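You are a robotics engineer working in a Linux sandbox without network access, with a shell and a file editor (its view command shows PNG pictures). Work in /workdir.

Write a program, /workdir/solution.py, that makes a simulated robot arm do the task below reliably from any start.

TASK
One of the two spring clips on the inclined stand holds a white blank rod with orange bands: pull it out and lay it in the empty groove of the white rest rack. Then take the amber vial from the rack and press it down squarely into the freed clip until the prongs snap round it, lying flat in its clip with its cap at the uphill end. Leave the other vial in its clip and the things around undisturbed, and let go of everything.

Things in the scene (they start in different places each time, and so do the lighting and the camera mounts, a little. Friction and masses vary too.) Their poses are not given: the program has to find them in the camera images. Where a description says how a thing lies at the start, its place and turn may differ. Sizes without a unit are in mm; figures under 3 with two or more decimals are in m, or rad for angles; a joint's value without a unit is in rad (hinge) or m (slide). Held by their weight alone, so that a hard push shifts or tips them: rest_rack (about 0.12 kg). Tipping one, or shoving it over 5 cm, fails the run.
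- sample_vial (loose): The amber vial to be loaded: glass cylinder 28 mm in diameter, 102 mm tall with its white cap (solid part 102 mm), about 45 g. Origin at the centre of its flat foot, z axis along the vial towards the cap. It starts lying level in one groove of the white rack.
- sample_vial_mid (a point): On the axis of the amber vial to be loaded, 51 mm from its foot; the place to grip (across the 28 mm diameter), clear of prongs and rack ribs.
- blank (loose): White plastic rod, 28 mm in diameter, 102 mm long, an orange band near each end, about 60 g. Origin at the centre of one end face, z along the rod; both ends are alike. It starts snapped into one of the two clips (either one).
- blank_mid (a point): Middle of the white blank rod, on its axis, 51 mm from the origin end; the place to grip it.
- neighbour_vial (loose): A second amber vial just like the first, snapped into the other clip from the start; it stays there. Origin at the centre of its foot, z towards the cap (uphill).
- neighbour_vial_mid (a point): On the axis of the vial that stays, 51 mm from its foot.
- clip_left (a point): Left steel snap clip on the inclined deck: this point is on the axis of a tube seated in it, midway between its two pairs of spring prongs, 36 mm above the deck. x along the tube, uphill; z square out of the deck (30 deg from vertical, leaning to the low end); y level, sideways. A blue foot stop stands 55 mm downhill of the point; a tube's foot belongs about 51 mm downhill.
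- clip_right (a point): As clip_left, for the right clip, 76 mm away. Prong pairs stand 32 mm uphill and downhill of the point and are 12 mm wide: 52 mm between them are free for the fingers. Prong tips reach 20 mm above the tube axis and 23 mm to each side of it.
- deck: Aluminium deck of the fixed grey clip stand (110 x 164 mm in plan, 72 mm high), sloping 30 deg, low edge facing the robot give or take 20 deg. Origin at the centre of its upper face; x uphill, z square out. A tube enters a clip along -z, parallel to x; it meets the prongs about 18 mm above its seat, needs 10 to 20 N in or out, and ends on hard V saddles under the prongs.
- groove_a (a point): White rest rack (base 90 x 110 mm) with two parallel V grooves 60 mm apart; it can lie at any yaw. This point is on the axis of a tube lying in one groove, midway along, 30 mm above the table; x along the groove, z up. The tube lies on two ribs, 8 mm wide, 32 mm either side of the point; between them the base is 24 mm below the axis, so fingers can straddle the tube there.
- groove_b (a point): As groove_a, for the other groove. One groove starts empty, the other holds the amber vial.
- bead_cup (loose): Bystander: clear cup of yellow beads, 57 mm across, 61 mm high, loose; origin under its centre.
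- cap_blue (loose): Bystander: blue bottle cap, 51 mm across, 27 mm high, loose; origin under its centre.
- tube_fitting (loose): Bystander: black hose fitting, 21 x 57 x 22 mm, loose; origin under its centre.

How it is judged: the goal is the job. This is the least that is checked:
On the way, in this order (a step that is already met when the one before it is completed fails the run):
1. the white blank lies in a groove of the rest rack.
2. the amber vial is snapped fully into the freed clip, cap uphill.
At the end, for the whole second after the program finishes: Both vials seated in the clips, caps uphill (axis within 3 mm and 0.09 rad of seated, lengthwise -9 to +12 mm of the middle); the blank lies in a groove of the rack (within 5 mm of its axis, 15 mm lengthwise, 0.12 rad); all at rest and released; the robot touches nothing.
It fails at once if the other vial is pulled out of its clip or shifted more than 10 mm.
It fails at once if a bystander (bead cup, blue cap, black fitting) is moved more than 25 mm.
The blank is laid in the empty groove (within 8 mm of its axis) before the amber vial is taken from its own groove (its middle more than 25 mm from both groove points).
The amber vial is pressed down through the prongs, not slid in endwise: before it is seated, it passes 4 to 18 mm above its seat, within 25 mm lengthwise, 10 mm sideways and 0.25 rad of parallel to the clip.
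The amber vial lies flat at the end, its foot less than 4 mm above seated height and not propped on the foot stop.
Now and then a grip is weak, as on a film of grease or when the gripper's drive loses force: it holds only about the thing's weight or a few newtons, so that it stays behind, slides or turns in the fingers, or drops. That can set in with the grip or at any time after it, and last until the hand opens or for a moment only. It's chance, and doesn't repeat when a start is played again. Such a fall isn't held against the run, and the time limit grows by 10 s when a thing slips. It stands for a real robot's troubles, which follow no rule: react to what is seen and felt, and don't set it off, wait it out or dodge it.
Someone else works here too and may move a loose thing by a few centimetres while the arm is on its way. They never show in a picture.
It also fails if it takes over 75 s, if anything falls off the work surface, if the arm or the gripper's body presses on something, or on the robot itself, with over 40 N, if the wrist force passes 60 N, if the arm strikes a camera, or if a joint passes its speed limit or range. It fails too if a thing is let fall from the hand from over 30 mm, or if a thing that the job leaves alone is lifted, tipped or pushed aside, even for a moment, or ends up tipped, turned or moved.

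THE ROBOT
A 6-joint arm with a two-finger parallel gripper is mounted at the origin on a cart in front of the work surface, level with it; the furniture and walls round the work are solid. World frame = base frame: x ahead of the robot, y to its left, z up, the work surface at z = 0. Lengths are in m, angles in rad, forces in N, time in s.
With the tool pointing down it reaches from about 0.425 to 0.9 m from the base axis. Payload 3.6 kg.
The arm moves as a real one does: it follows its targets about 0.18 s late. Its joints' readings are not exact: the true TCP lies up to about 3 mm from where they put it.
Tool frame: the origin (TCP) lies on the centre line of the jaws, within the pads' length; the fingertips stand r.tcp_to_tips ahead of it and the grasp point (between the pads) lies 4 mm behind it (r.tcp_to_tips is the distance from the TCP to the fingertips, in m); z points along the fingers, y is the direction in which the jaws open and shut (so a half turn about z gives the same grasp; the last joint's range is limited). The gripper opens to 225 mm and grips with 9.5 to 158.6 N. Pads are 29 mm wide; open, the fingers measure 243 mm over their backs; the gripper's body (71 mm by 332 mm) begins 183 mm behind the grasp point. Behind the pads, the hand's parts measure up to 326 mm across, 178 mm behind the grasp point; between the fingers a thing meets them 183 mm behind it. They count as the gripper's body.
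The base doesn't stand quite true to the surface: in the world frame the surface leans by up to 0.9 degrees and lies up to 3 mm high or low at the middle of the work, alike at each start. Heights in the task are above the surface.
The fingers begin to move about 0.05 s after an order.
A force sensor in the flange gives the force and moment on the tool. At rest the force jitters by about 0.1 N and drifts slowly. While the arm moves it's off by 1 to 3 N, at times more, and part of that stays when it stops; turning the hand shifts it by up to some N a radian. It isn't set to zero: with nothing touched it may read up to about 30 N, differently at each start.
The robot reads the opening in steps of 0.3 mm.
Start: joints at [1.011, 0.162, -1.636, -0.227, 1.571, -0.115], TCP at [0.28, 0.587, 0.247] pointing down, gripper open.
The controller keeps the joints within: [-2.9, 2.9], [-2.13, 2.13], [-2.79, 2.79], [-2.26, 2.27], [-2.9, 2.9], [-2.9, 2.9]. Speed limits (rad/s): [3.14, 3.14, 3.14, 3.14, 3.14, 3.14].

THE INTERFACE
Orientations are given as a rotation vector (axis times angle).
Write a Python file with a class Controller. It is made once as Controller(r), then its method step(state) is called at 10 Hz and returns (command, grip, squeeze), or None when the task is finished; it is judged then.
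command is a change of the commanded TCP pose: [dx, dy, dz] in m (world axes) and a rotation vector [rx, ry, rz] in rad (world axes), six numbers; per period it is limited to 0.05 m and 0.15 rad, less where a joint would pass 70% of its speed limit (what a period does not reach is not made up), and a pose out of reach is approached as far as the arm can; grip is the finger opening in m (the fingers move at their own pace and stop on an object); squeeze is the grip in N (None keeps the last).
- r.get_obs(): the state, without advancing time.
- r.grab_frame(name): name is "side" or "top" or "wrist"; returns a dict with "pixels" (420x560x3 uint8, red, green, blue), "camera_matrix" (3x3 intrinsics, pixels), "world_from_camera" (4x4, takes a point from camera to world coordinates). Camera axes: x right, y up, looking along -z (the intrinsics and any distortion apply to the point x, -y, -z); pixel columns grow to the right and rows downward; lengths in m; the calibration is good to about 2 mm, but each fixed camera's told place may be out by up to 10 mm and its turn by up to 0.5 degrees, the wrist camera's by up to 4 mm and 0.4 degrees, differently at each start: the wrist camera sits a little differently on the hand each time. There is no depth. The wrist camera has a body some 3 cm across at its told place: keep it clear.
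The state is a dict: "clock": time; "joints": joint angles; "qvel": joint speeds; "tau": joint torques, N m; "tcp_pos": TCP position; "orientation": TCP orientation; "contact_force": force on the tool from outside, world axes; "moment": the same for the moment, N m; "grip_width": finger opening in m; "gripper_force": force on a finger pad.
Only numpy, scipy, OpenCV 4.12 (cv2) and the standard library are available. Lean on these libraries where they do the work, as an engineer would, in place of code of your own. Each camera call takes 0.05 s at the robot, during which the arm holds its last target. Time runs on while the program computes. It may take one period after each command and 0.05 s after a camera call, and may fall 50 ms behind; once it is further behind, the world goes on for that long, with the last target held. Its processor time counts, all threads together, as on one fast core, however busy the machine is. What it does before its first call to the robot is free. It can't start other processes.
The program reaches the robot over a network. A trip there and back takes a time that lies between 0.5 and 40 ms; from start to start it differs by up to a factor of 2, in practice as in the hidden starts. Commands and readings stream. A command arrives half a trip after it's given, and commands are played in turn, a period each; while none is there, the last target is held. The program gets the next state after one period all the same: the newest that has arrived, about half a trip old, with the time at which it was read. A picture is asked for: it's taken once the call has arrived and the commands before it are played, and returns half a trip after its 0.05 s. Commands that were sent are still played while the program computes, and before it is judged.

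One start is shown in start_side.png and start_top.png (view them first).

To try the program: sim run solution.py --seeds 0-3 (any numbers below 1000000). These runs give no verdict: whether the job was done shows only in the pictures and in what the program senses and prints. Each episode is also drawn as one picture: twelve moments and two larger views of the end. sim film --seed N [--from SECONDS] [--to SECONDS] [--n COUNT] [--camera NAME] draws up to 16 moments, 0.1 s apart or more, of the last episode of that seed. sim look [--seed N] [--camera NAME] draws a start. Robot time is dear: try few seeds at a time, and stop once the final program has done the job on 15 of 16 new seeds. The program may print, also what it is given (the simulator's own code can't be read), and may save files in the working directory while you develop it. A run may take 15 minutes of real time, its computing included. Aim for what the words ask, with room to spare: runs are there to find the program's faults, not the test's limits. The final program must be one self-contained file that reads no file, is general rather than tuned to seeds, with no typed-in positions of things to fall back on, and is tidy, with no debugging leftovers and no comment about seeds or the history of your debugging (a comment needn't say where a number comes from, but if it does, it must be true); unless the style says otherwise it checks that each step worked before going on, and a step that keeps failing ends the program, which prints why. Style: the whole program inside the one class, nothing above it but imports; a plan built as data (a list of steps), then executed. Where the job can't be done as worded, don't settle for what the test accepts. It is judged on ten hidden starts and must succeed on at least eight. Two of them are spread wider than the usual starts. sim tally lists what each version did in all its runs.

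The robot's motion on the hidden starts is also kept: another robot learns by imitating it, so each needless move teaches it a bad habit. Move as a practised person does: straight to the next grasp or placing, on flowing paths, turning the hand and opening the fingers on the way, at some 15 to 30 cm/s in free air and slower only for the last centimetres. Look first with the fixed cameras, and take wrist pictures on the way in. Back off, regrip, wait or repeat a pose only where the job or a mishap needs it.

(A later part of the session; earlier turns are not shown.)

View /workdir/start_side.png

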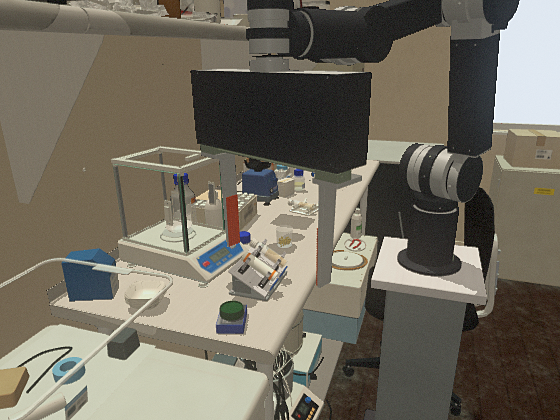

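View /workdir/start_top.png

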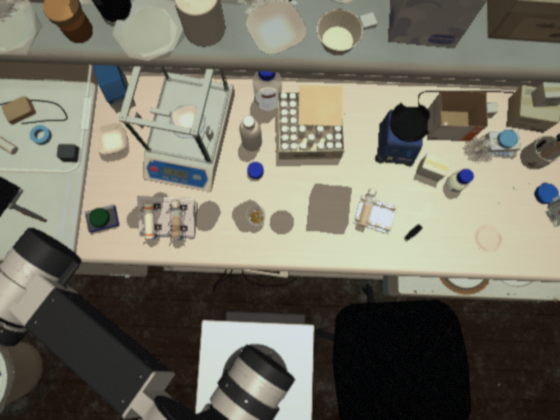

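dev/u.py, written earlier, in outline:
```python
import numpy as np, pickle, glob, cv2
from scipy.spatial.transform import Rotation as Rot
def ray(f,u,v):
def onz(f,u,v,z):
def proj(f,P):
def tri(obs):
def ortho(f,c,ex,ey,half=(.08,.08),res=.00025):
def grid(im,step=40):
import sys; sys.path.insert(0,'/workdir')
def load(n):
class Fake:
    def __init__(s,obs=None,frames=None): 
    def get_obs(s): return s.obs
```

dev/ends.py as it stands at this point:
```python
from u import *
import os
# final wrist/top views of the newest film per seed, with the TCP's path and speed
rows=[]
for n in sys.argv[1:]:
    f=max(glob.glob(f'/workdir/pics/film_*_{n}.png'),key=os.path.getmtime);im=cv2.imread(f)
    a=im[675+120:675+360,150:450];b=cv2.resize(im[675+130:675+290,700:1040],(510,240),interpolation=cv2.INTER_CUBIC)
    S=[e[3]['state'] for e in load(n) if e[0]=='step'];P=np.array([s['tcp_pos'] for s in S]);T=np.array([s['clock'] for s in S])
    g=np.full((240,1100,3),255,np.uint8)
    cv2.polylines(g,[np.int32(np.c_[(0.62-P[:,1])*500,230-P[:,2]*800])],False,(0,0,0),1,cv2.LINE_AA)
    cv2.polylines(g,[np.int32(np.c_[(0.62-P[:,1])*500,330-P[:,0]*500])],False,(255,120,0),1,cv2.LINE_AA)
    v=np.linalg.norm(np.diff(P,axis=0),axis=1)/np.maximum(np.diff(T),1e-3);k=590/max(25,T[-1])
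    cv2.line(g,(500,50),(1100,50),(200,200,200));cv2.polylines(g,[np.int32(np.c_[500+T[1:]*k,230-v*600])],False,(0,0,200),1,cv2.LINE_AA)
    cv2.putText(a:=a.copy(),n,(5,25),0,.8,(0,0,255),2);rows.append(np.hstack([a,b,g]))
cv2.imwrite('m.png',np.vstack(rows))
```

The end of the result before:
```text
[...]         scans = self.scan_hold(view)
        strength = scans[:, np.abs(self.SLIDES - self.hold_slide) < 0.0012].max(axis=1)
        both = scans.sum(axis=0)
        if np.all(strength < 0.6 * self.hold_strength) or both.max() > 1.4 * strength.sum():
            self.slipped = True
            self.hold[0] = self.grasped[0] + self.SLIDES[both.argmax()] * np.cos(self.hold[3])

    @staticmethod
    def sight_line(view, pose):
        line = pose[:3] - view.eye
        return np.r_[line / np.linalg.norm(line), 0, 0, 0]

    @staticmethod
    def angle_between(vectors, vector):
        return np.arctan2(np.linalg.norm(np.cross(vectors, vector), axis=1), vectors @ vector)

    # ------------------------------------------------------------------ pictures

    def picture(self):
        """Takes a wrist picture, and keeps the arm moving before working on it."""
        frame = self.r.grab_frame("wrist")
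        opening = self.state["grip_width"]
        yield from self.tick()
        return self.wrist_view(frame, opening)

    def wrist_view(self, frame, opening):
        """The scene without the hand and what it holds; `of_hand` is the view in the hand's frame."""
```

```bash
cd /workdir; cat > dev/ends2.py <<'E'
from u import *
import os
rows=[]
for n in sys.argv[1:]:
    im=cv2.imread(max(glob.glob(f'/workdir/pics/film_*_{n}.png'),key=os.path.getmtime))
    a=cv2.resize(im[675+100:675+360,140:460],None,fx=1.3,fy=1.3,interpolation=cv2.INTER_CUBIC);b=cv2.resize(im[675+130:675+299,690:1050],None,fx=2,fy=2,interpolation=cv2.INTER_CUBIC)
    cv2.putText(a,n,(5,25),0,.8,(0,0,255),2);rows.append(np.hstack([a,b]))
while len(rows)%2: rows.append(rows[0]*0)
cv2.imwrite('m.png',np.vstack([np.hstack(rows[i:i+2]) for i in range(0,len(rows),2)]))
E
sim run solution.py --seeds 100-103 && cd dev && python3 ends2.py 100 101 102 103
```

View /workdir/dev/m.png

```text
seed 100: ran (20.41 s, 0.17 s of it while the program computed)
  peaks (forces smoothed over 0.04 s; joint_speed as a share of its limit): {'wrist_N': 22.48, 'joint_speed': 0.46}
  printed:
    Done: the blank lies in the rack and the vial is seated in the clip.
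seed 101: ran (20.38 s, 0.22 s of it while the program computed)
  peaks (forces smoothed over 0.04 s; joint_speed as a share of its limit): {'wrist_N': 20.77, 'joint_speed': 0.36}
  printed:
    Done: the blank lies in the rack and the vial is seated in the clip.
seed 102: ran (18.37 s, 0.17 s of it while the program computed)
  peaks (forces smoothed over 0.04 s; joint_speed as a share of its limit): {'wrist_N': 13.76, 'joint_speed': 0.33}
  printed:
    Done: the blank lies in the rack and the vial is seated in the clip.
seed 103: ran (19.06 s, 0.08 s of it while the program computed)
  peaks (forces smoothed over 0.04 s; joint_speed as a share of its limit): {'wrist_N': 17.26, 'joint_speed': 0.32}
  printed:
    Done: the blank lies in the rack and the vial is seated in the clip.
seed 100 drawn, picture: /workdir/pics/film_33_100.png
seed 101 drawn, picture: /workdir/pics/film_33_101.png
seed 102 drawn, picture: /workdir/pics/film_33_102.png
seed 103 drawn, picture: /workdir/pics/film_33_103.png
4 run
```

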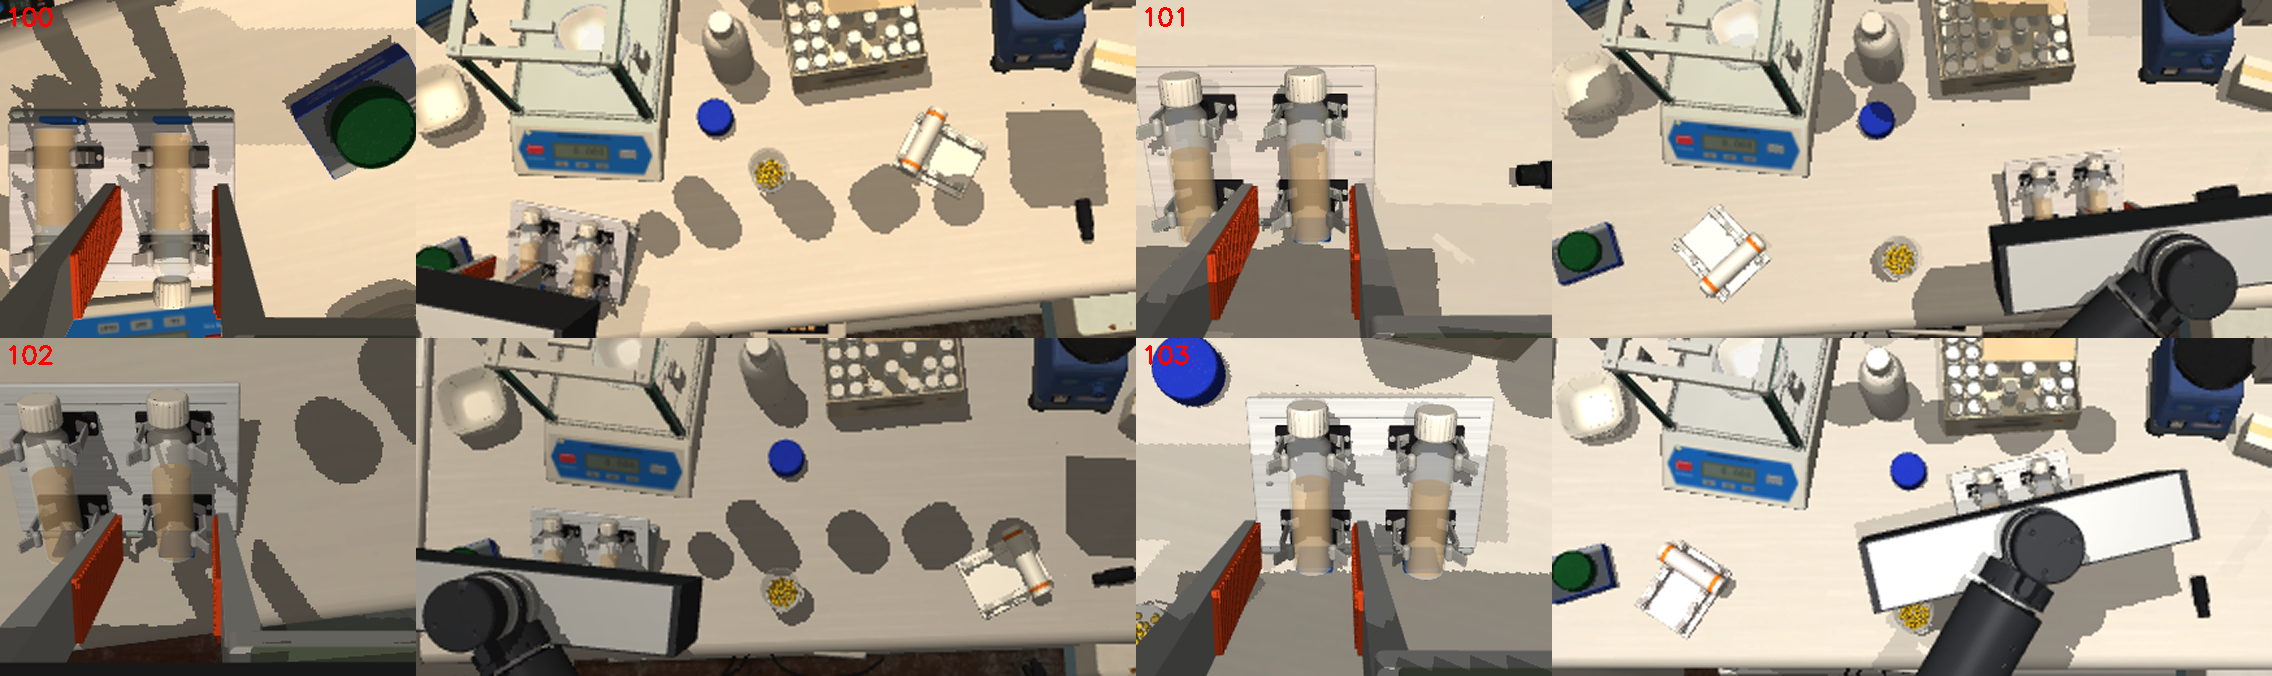

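```bash
cd /workdir; sim run solution.py --seeds 104-107 && cd dev && python3 ends2.py 104 105 106 107
```

View /workdir/dev/m.png

```text
seed 104: ran (19.0 s, 0.32 s of it while the program computed)
  peaks (forces smoothed over 0.04 s; joint_speed as a share of its limit): {'wrist_N': 16.51, 'joint_speed': 0.32}
  printed:
    Done: the blank lies in the rack and the vial is seated in the clip.
seed 105: ran (18.53 s, 0.34 s of it while the program computed)
  peaks (forces smoothed over 0.04 s; joint_speed as a share of its limit): {'wrist_N': 19.09, 'joint_speed': 0.27}
  printed:
    Done: the blank lies in the rack and the vial is seated in the clip.
seed 106: ran (20.45 s, 0.52 s of it while the program computed)
  peaks (forces smoothed over 0.04 s; joint_speed as a share of its limit): {'wrist_N': 15.72, 'joint_speed': 0.55}
  printed:
    Done: the blank lies in the rack and the vial is seated in the clip.
seed 107: ran (20.47 s, 0.38 s of it while the program computed)
  peaks (forces smoothed over 0.04 s; joint_speed as a share of its limit): {'wrist_N': 17.39, 'joint_speed': 0.3}
  printed:
    Done: the blank lies in the rack and the vial is seated in the clip.
seed 104 drawn, picture: /workdir/pics/film_37_104.png
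seed 105 drawn, picture: /workdir/pics/film_37_105.png
seed 106 drawn, picture: /workdir/pics/film_37_106.png
seed 107 drawn, picture: /workdir/pics/film_37_107.png
4 run
```

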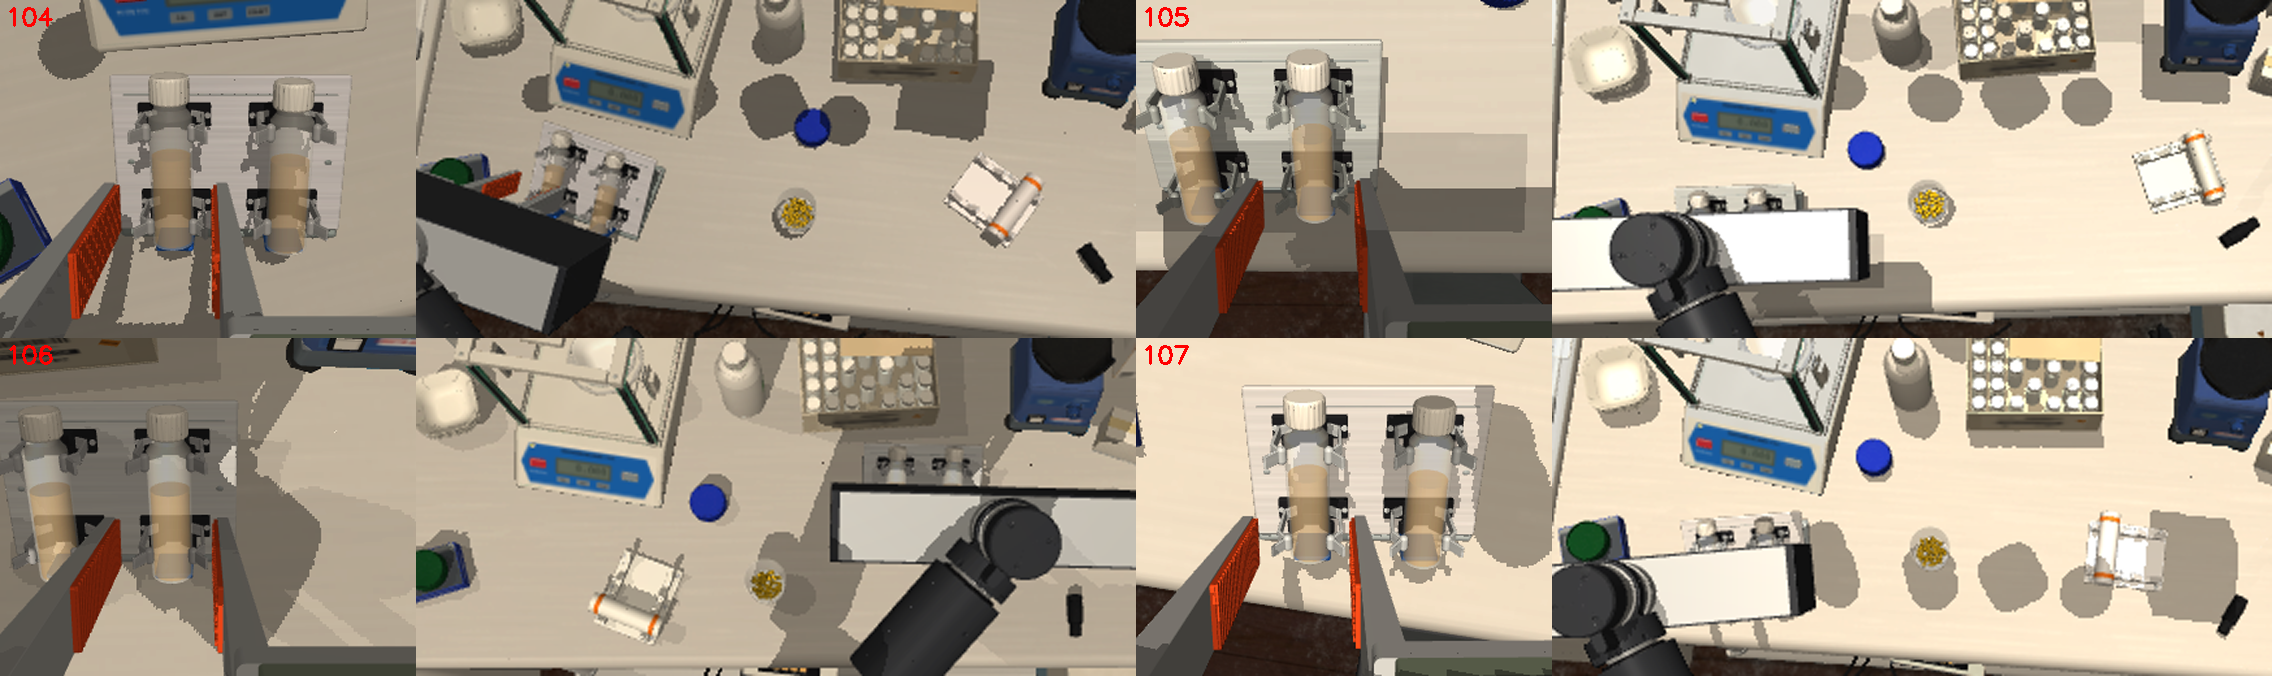

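```bash
cd /workdir; sim run solution.py --seeds 108-111 && cd dev && python3 ends2.py 108 109 110 111
```

View /workdir/dev/m.png

```text
seed 108: ran (21.4 s, 0.46 s of it while the program computed)
  peaks (forces smoothed over 0.04 s; joint_speed as a share of its limit): {'wrist_N': 15.61, 'joint_speed': 0.49}
  printed:
    Done: the blank lies in the rack and the vial is seated in the clip.
seed 109: ran (20.95 s, 0.15 s of it while the program computed)
  peaks (forces smoothed over 0.04 s; joint_speed as a share of its limit): {'wrist_N': 17.63, 'joint_speed': 0.32}
  printed:
    Done: the blank lies in the rack and the vial is seated in the clip.
seed 110: ran (17.68 s, 0.39 s of it while the program computed)
  peaks (forces smoothed over 0.04 s; joint_speed as a share of its limit): {'wrist_N': 12.45, 'joint_speed': 0.31}
  printed:
    Done: the blank lies in the rack and the vial is seated in the clip.
seed 111: ran (20.74 s, 0.42 s of it while the program computed)
  peaks (forces smoothed over 0.04 s; joint_speed as a share of its limit): {'wrist_N': 14.64, 'joint_speed': 0.3}
  printed:
    Done: the blank lies in the rack and the vial is seated in the clip.
seed 108 drawn, picture: /workdir/pics/film_41_108.png
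seed 109 drawn, picture: /workdir/pics/film_41_109.png
seed 110 drawn, picture: /workdir/pics/film_41_110.png
seed 111 drawn, picture: /workdir/pics/film_41_111.png
4 run
```

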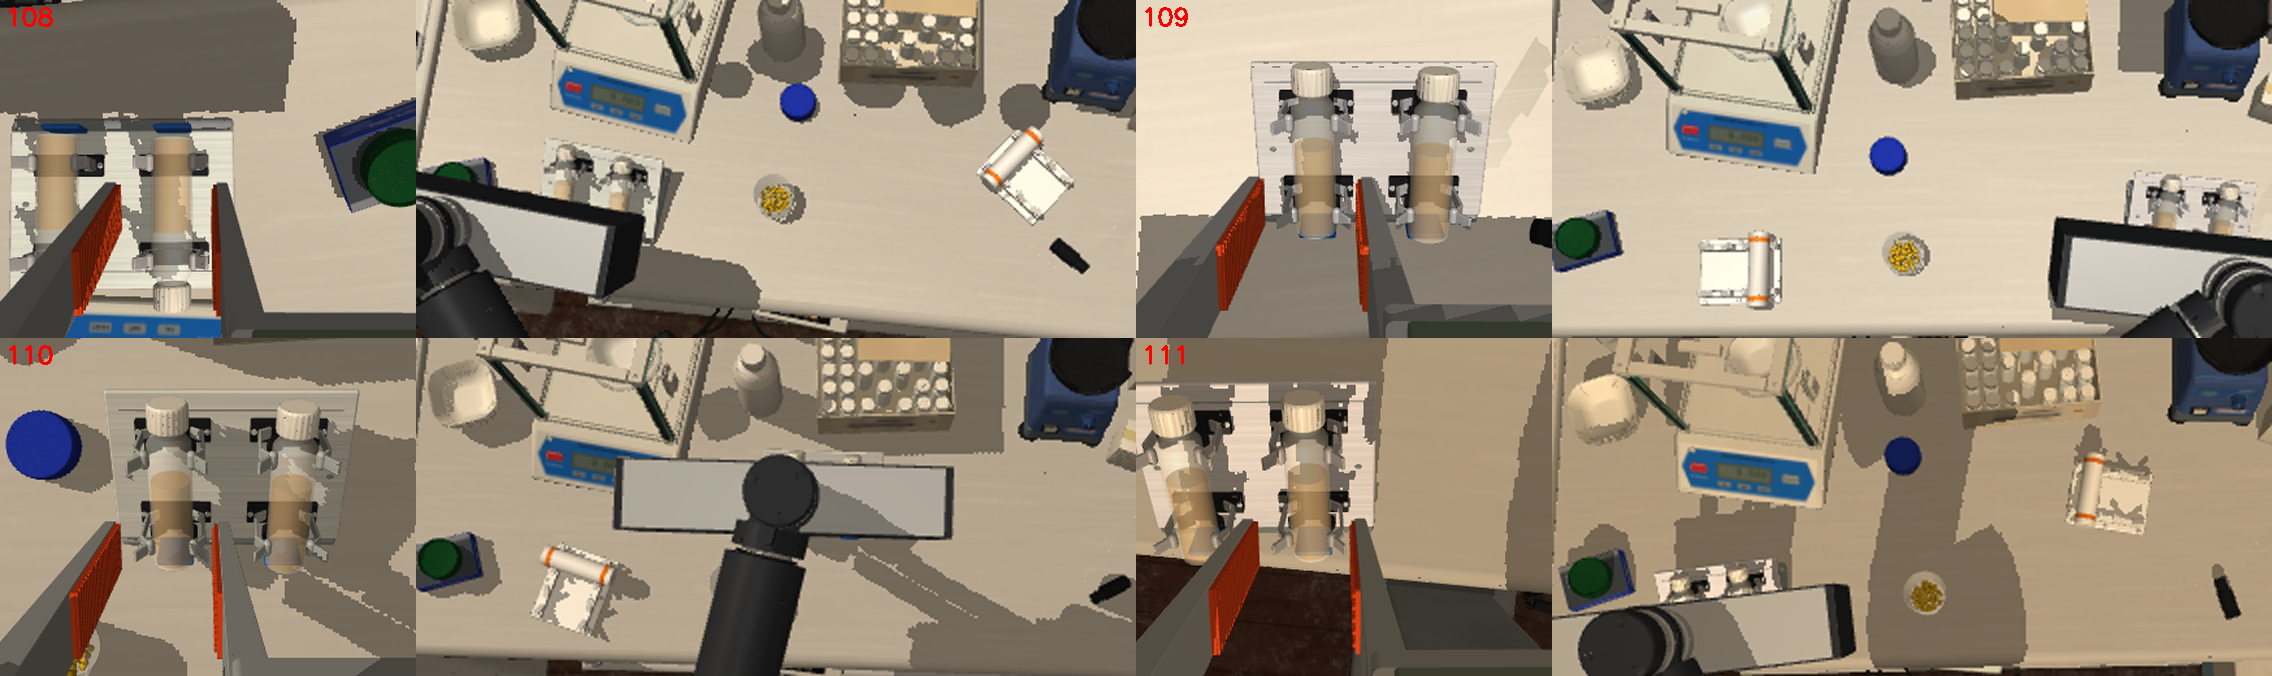

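```bash
cd /workdir; sim run solution.py --seeds 112-115 && cd dev && python3 ends2.py 112 113 114 115; cd ..; sim tally; grep -n -i -E "seed|debug|dbg|open\(" solution.py; head -10 solution.py
```

View /workdir/dev/m.png

```text
seed 112: ran (45.51 s, 0.48 s of it while the program computed)
  peaks (forces smoothed over 0.04 s; joint_speed as a share of its limit): {'wrist_N': 18.74, 'joint_speed': 0.31}
  printed:
    17.4 s: could not press the vial into the clip: no seat was felt
    30.4 s: could not press the vial into the clip: it has shifted in the fingers
    Done: the blank lies in the rack and the vial is seated in the clip.
seed 113: ran (18.44 s, 0.12 s of it while the program computed)
  peaks (forces smoothed over 0.04 s; joint_speed as a share of its limit): {'wrist_N': 20.38, 'joint_speed': 0.25}
  printed:
    Done: the blank lies in the rack and the vial is seated in the clip.
seed 114: ran (20.91 s, 0.28 s of it while the program computed)
  peaks (forces smoothed over 0.04 s; joint_speed as a share of its limit): {'wrist_N': 21.06, 'joint_speed': 0.34}
  printed:
    Done: the blank lies in the rack and the vial is seated in the clip.
seed 115: ran (25.42 s, 0.15 s of it while the program computed)
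  peaks (forces smoothed over 0.04 s; joint_speed as a share of its limit): {'wrist_N': 25.63, 'joint_speed': 0.35}
  printed:
    6.9 s: could not lay the blank in the rack: it slipped out of the fingers
    Done: the blank lies in the rack and the vial is seated in the clip.
seed 112 drawn, picture: /workdir/pics/film_45_112.png
seed 113 drawn, picture: /workdir/pics/film_45_113.png
seed 114 drawn, picture: /workdir/pics/film_45_114.png
seed 115 drawn, picture: /workdir/pics/film_45_115.png
4 run
versions 1-2: 2 runs
version 3, dev/logged.py: 1 runs, on seeds 0; peak wrist force 44 N, highest fall 0 mm, largest shift of a thing to be left alone 0 mm
version 4, dev/logged.py: 3 runs, on seeds 1-3; peak wrist force 56 N, highest fall 3 mm, largest shift of a thing to be left alone 0 mm
version 5, dev/logged.py: 1 runs, on seeds 1; peak wrist force 19 N, highest fall 19 mm, largest shift of a thing to be left alone 0 mm
version 6, dev/logged.py: 4 runs, on seeds 3-6; peak wrist force 23 N, highest fall 0 mm, largest shift of a thing to be left alone 0 mm
version 7, dev/logged.py: 4 runs, on seeds 7-10; peak wrist force 20 N, highest fall 15 mm, largest shift of a thing to be left alone 0 mm
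version 8, dev/logged.py: 4 runs, on seeds 11-14; peak wrist force 24 N, highest fall 1 mm, largest shift of a thing to be left alone 0 mm
version 9, dev/logged.py: 2 runs, on seeds 15-16; peak wrist force 20 N, highest fall 1 mm, largest shift of a thing to be left alone 0 mm
version 10, dev/logged.py: 2 runs, on seeds 17-18; peak wrist force 15 N, highest fall 132 mm, largest shift of a thing to be left alone 45 mm
version 11, dev/logged.py: 1 runs, on seeds 19; peak wrist force 13 N, highest fall 631 mm, largest shift of a thing to be left alone 2 mm
version 12, dev/logged.py: 1 runs, on seeds 19; peak wrist force 18 N, highest fall 0 mm, largest shift of a thing to be left alone 0 mm
version 13, dev/logged.py: 4 runs, on seeds 28,37,40,53; peak wrist force 23 N, highest fall 0 mm, largest shift of a thing to be left alone 0 mm
version 14, solution.py as it stands: 16 runs, on seeds 100-115; peak wrist force 26 N, highest fall 1 mm, largest shift of a thing to be left alone 0 mm
import contextlib
import itertools
from types import SimpleNamespace as Record

import cv2
import numpy as np
from scipy.spatial.transform import Rotation


class Controller:
```

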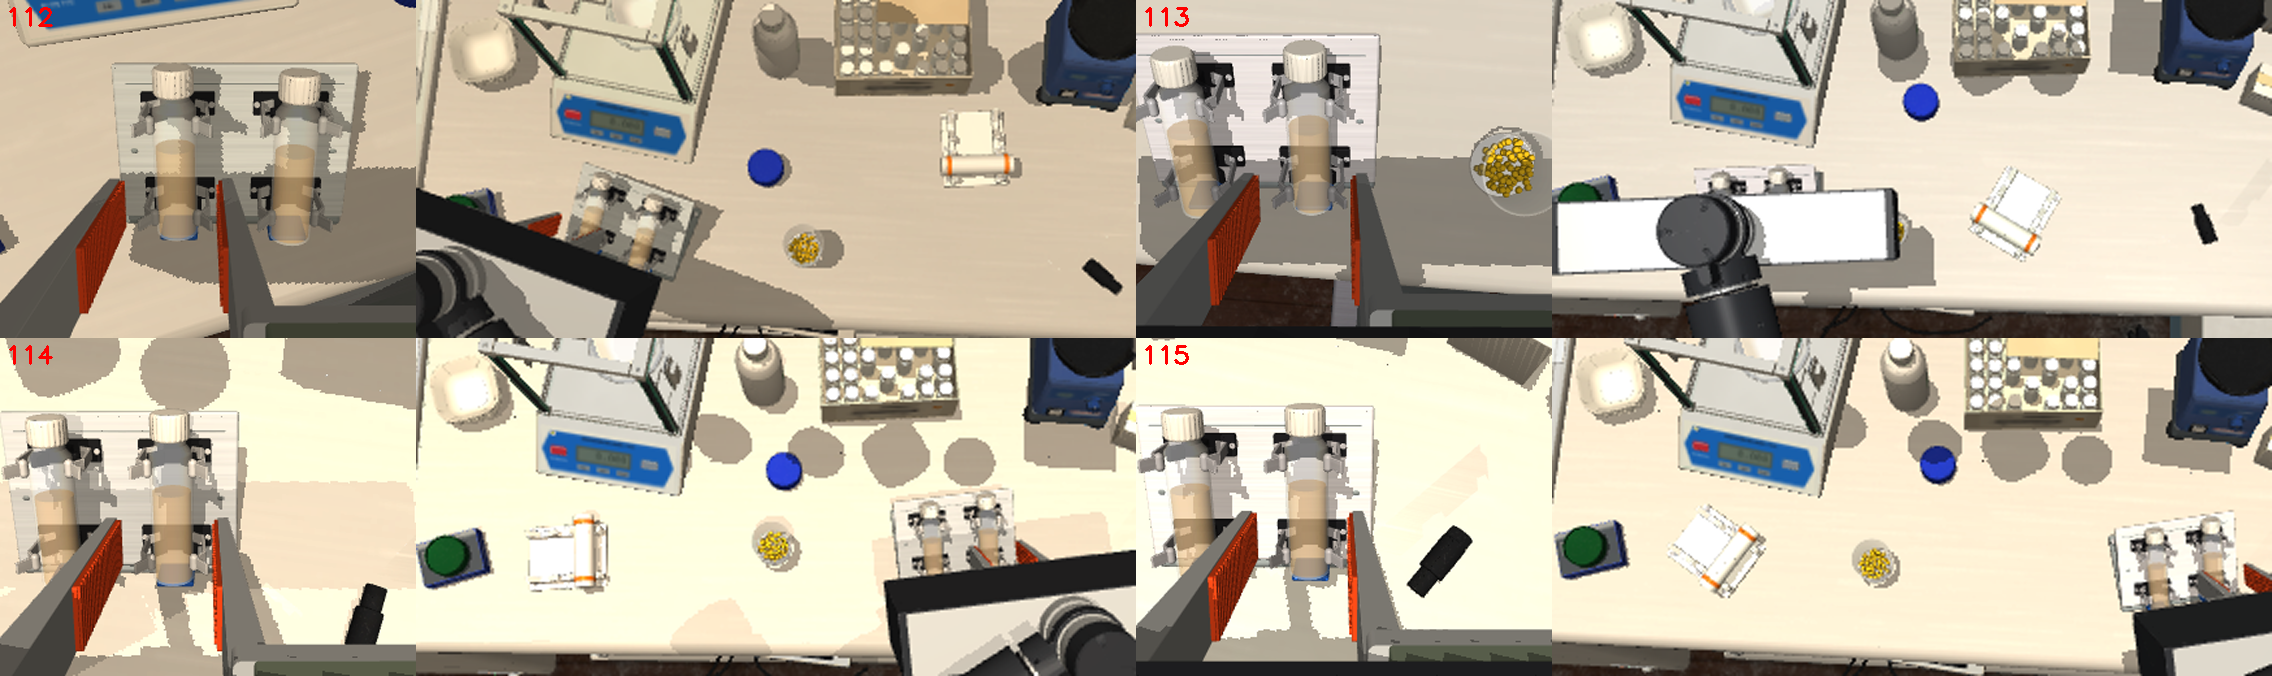

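```bash
cd /workdir; sim film --seed 112 --from 14.6 --to 18.4 --n 8 --camera wrist; sim film --seed 112 --from 27.8 --to 31.2 --n 8 --camera wrist; sim film --seed 115 --from 5.4 --to 10.5 --n 8 --camera wrist; python3 - <<'E'
import cv2,glob,os,numpy as np
fs=sorted(glob.glob('/workdir/pics/part_*'),key=os.path.getmtime)[-3:];ims=[cv2.imread(f) for f in fs];print(fs,[i.shape for i in ims])
cv2.imwrite('/workdir/dev/m.png',cv2.resize(np.vstack(ims),None,fx=1.5,fy=1.5,interpolation=cv2.INTER_CUBIC))
E
```

View /workdir/dev/m.png

```text
picture: /workdir/pics/part_2_112.png
picture: /workdir/pics/part_3_112.png
picture: /workdir/pics/part_4_115.png
['/workdir/pics/part_2_112.png', '/workdir/pics/part_3_112.png', '/workdir/pics/part_4_115.png'] [(900, 1200, 3), (900, 1200, 3), (900, 1200, 3)]
```

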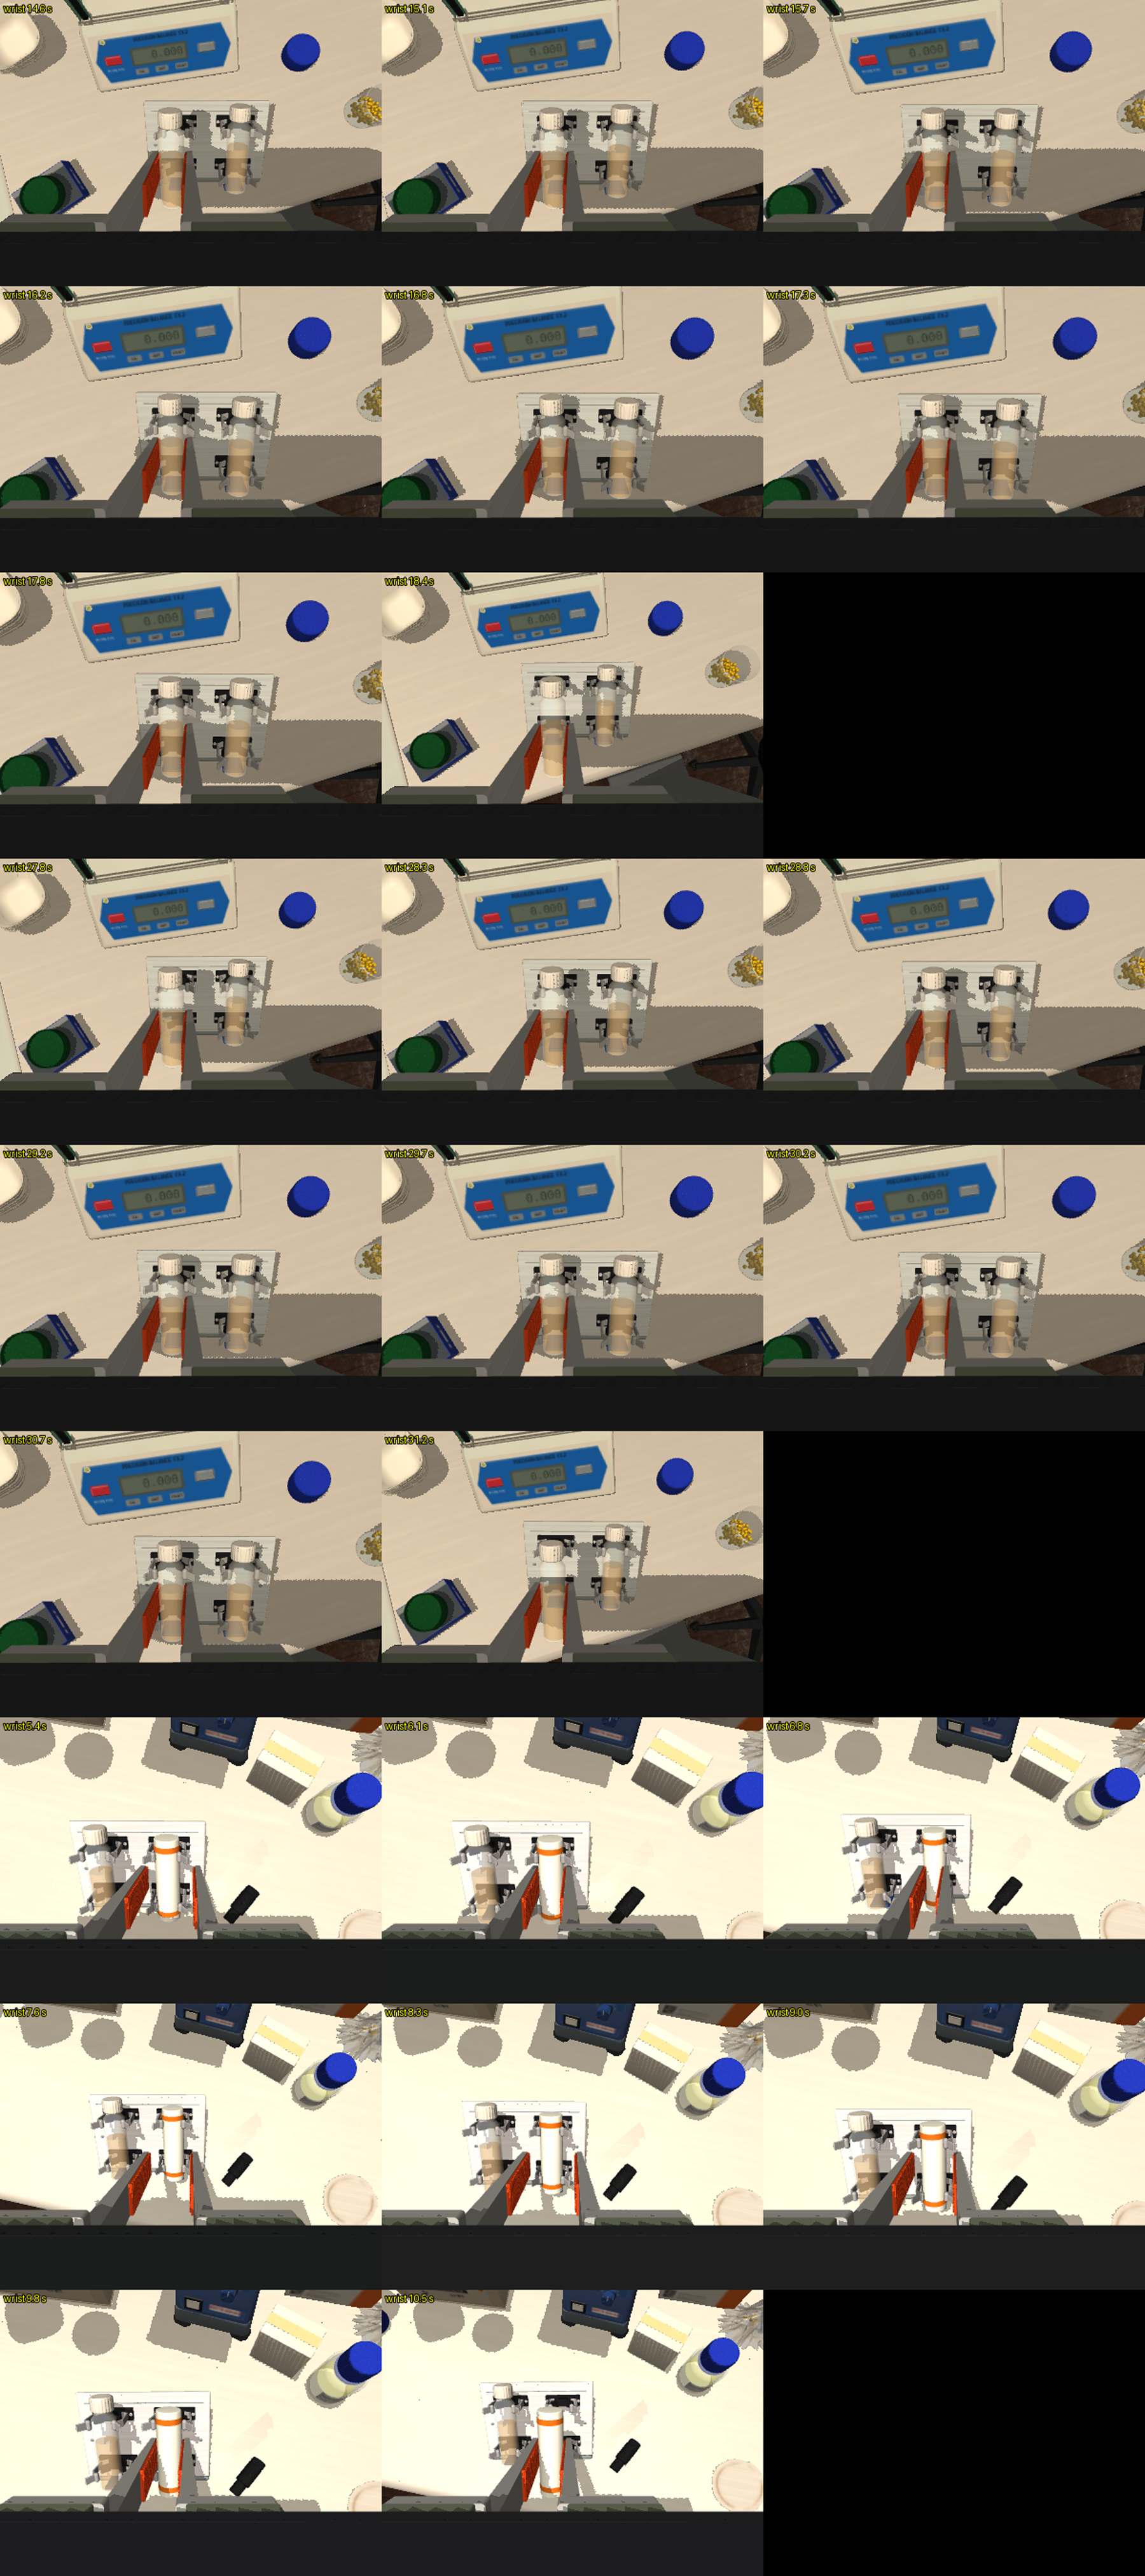

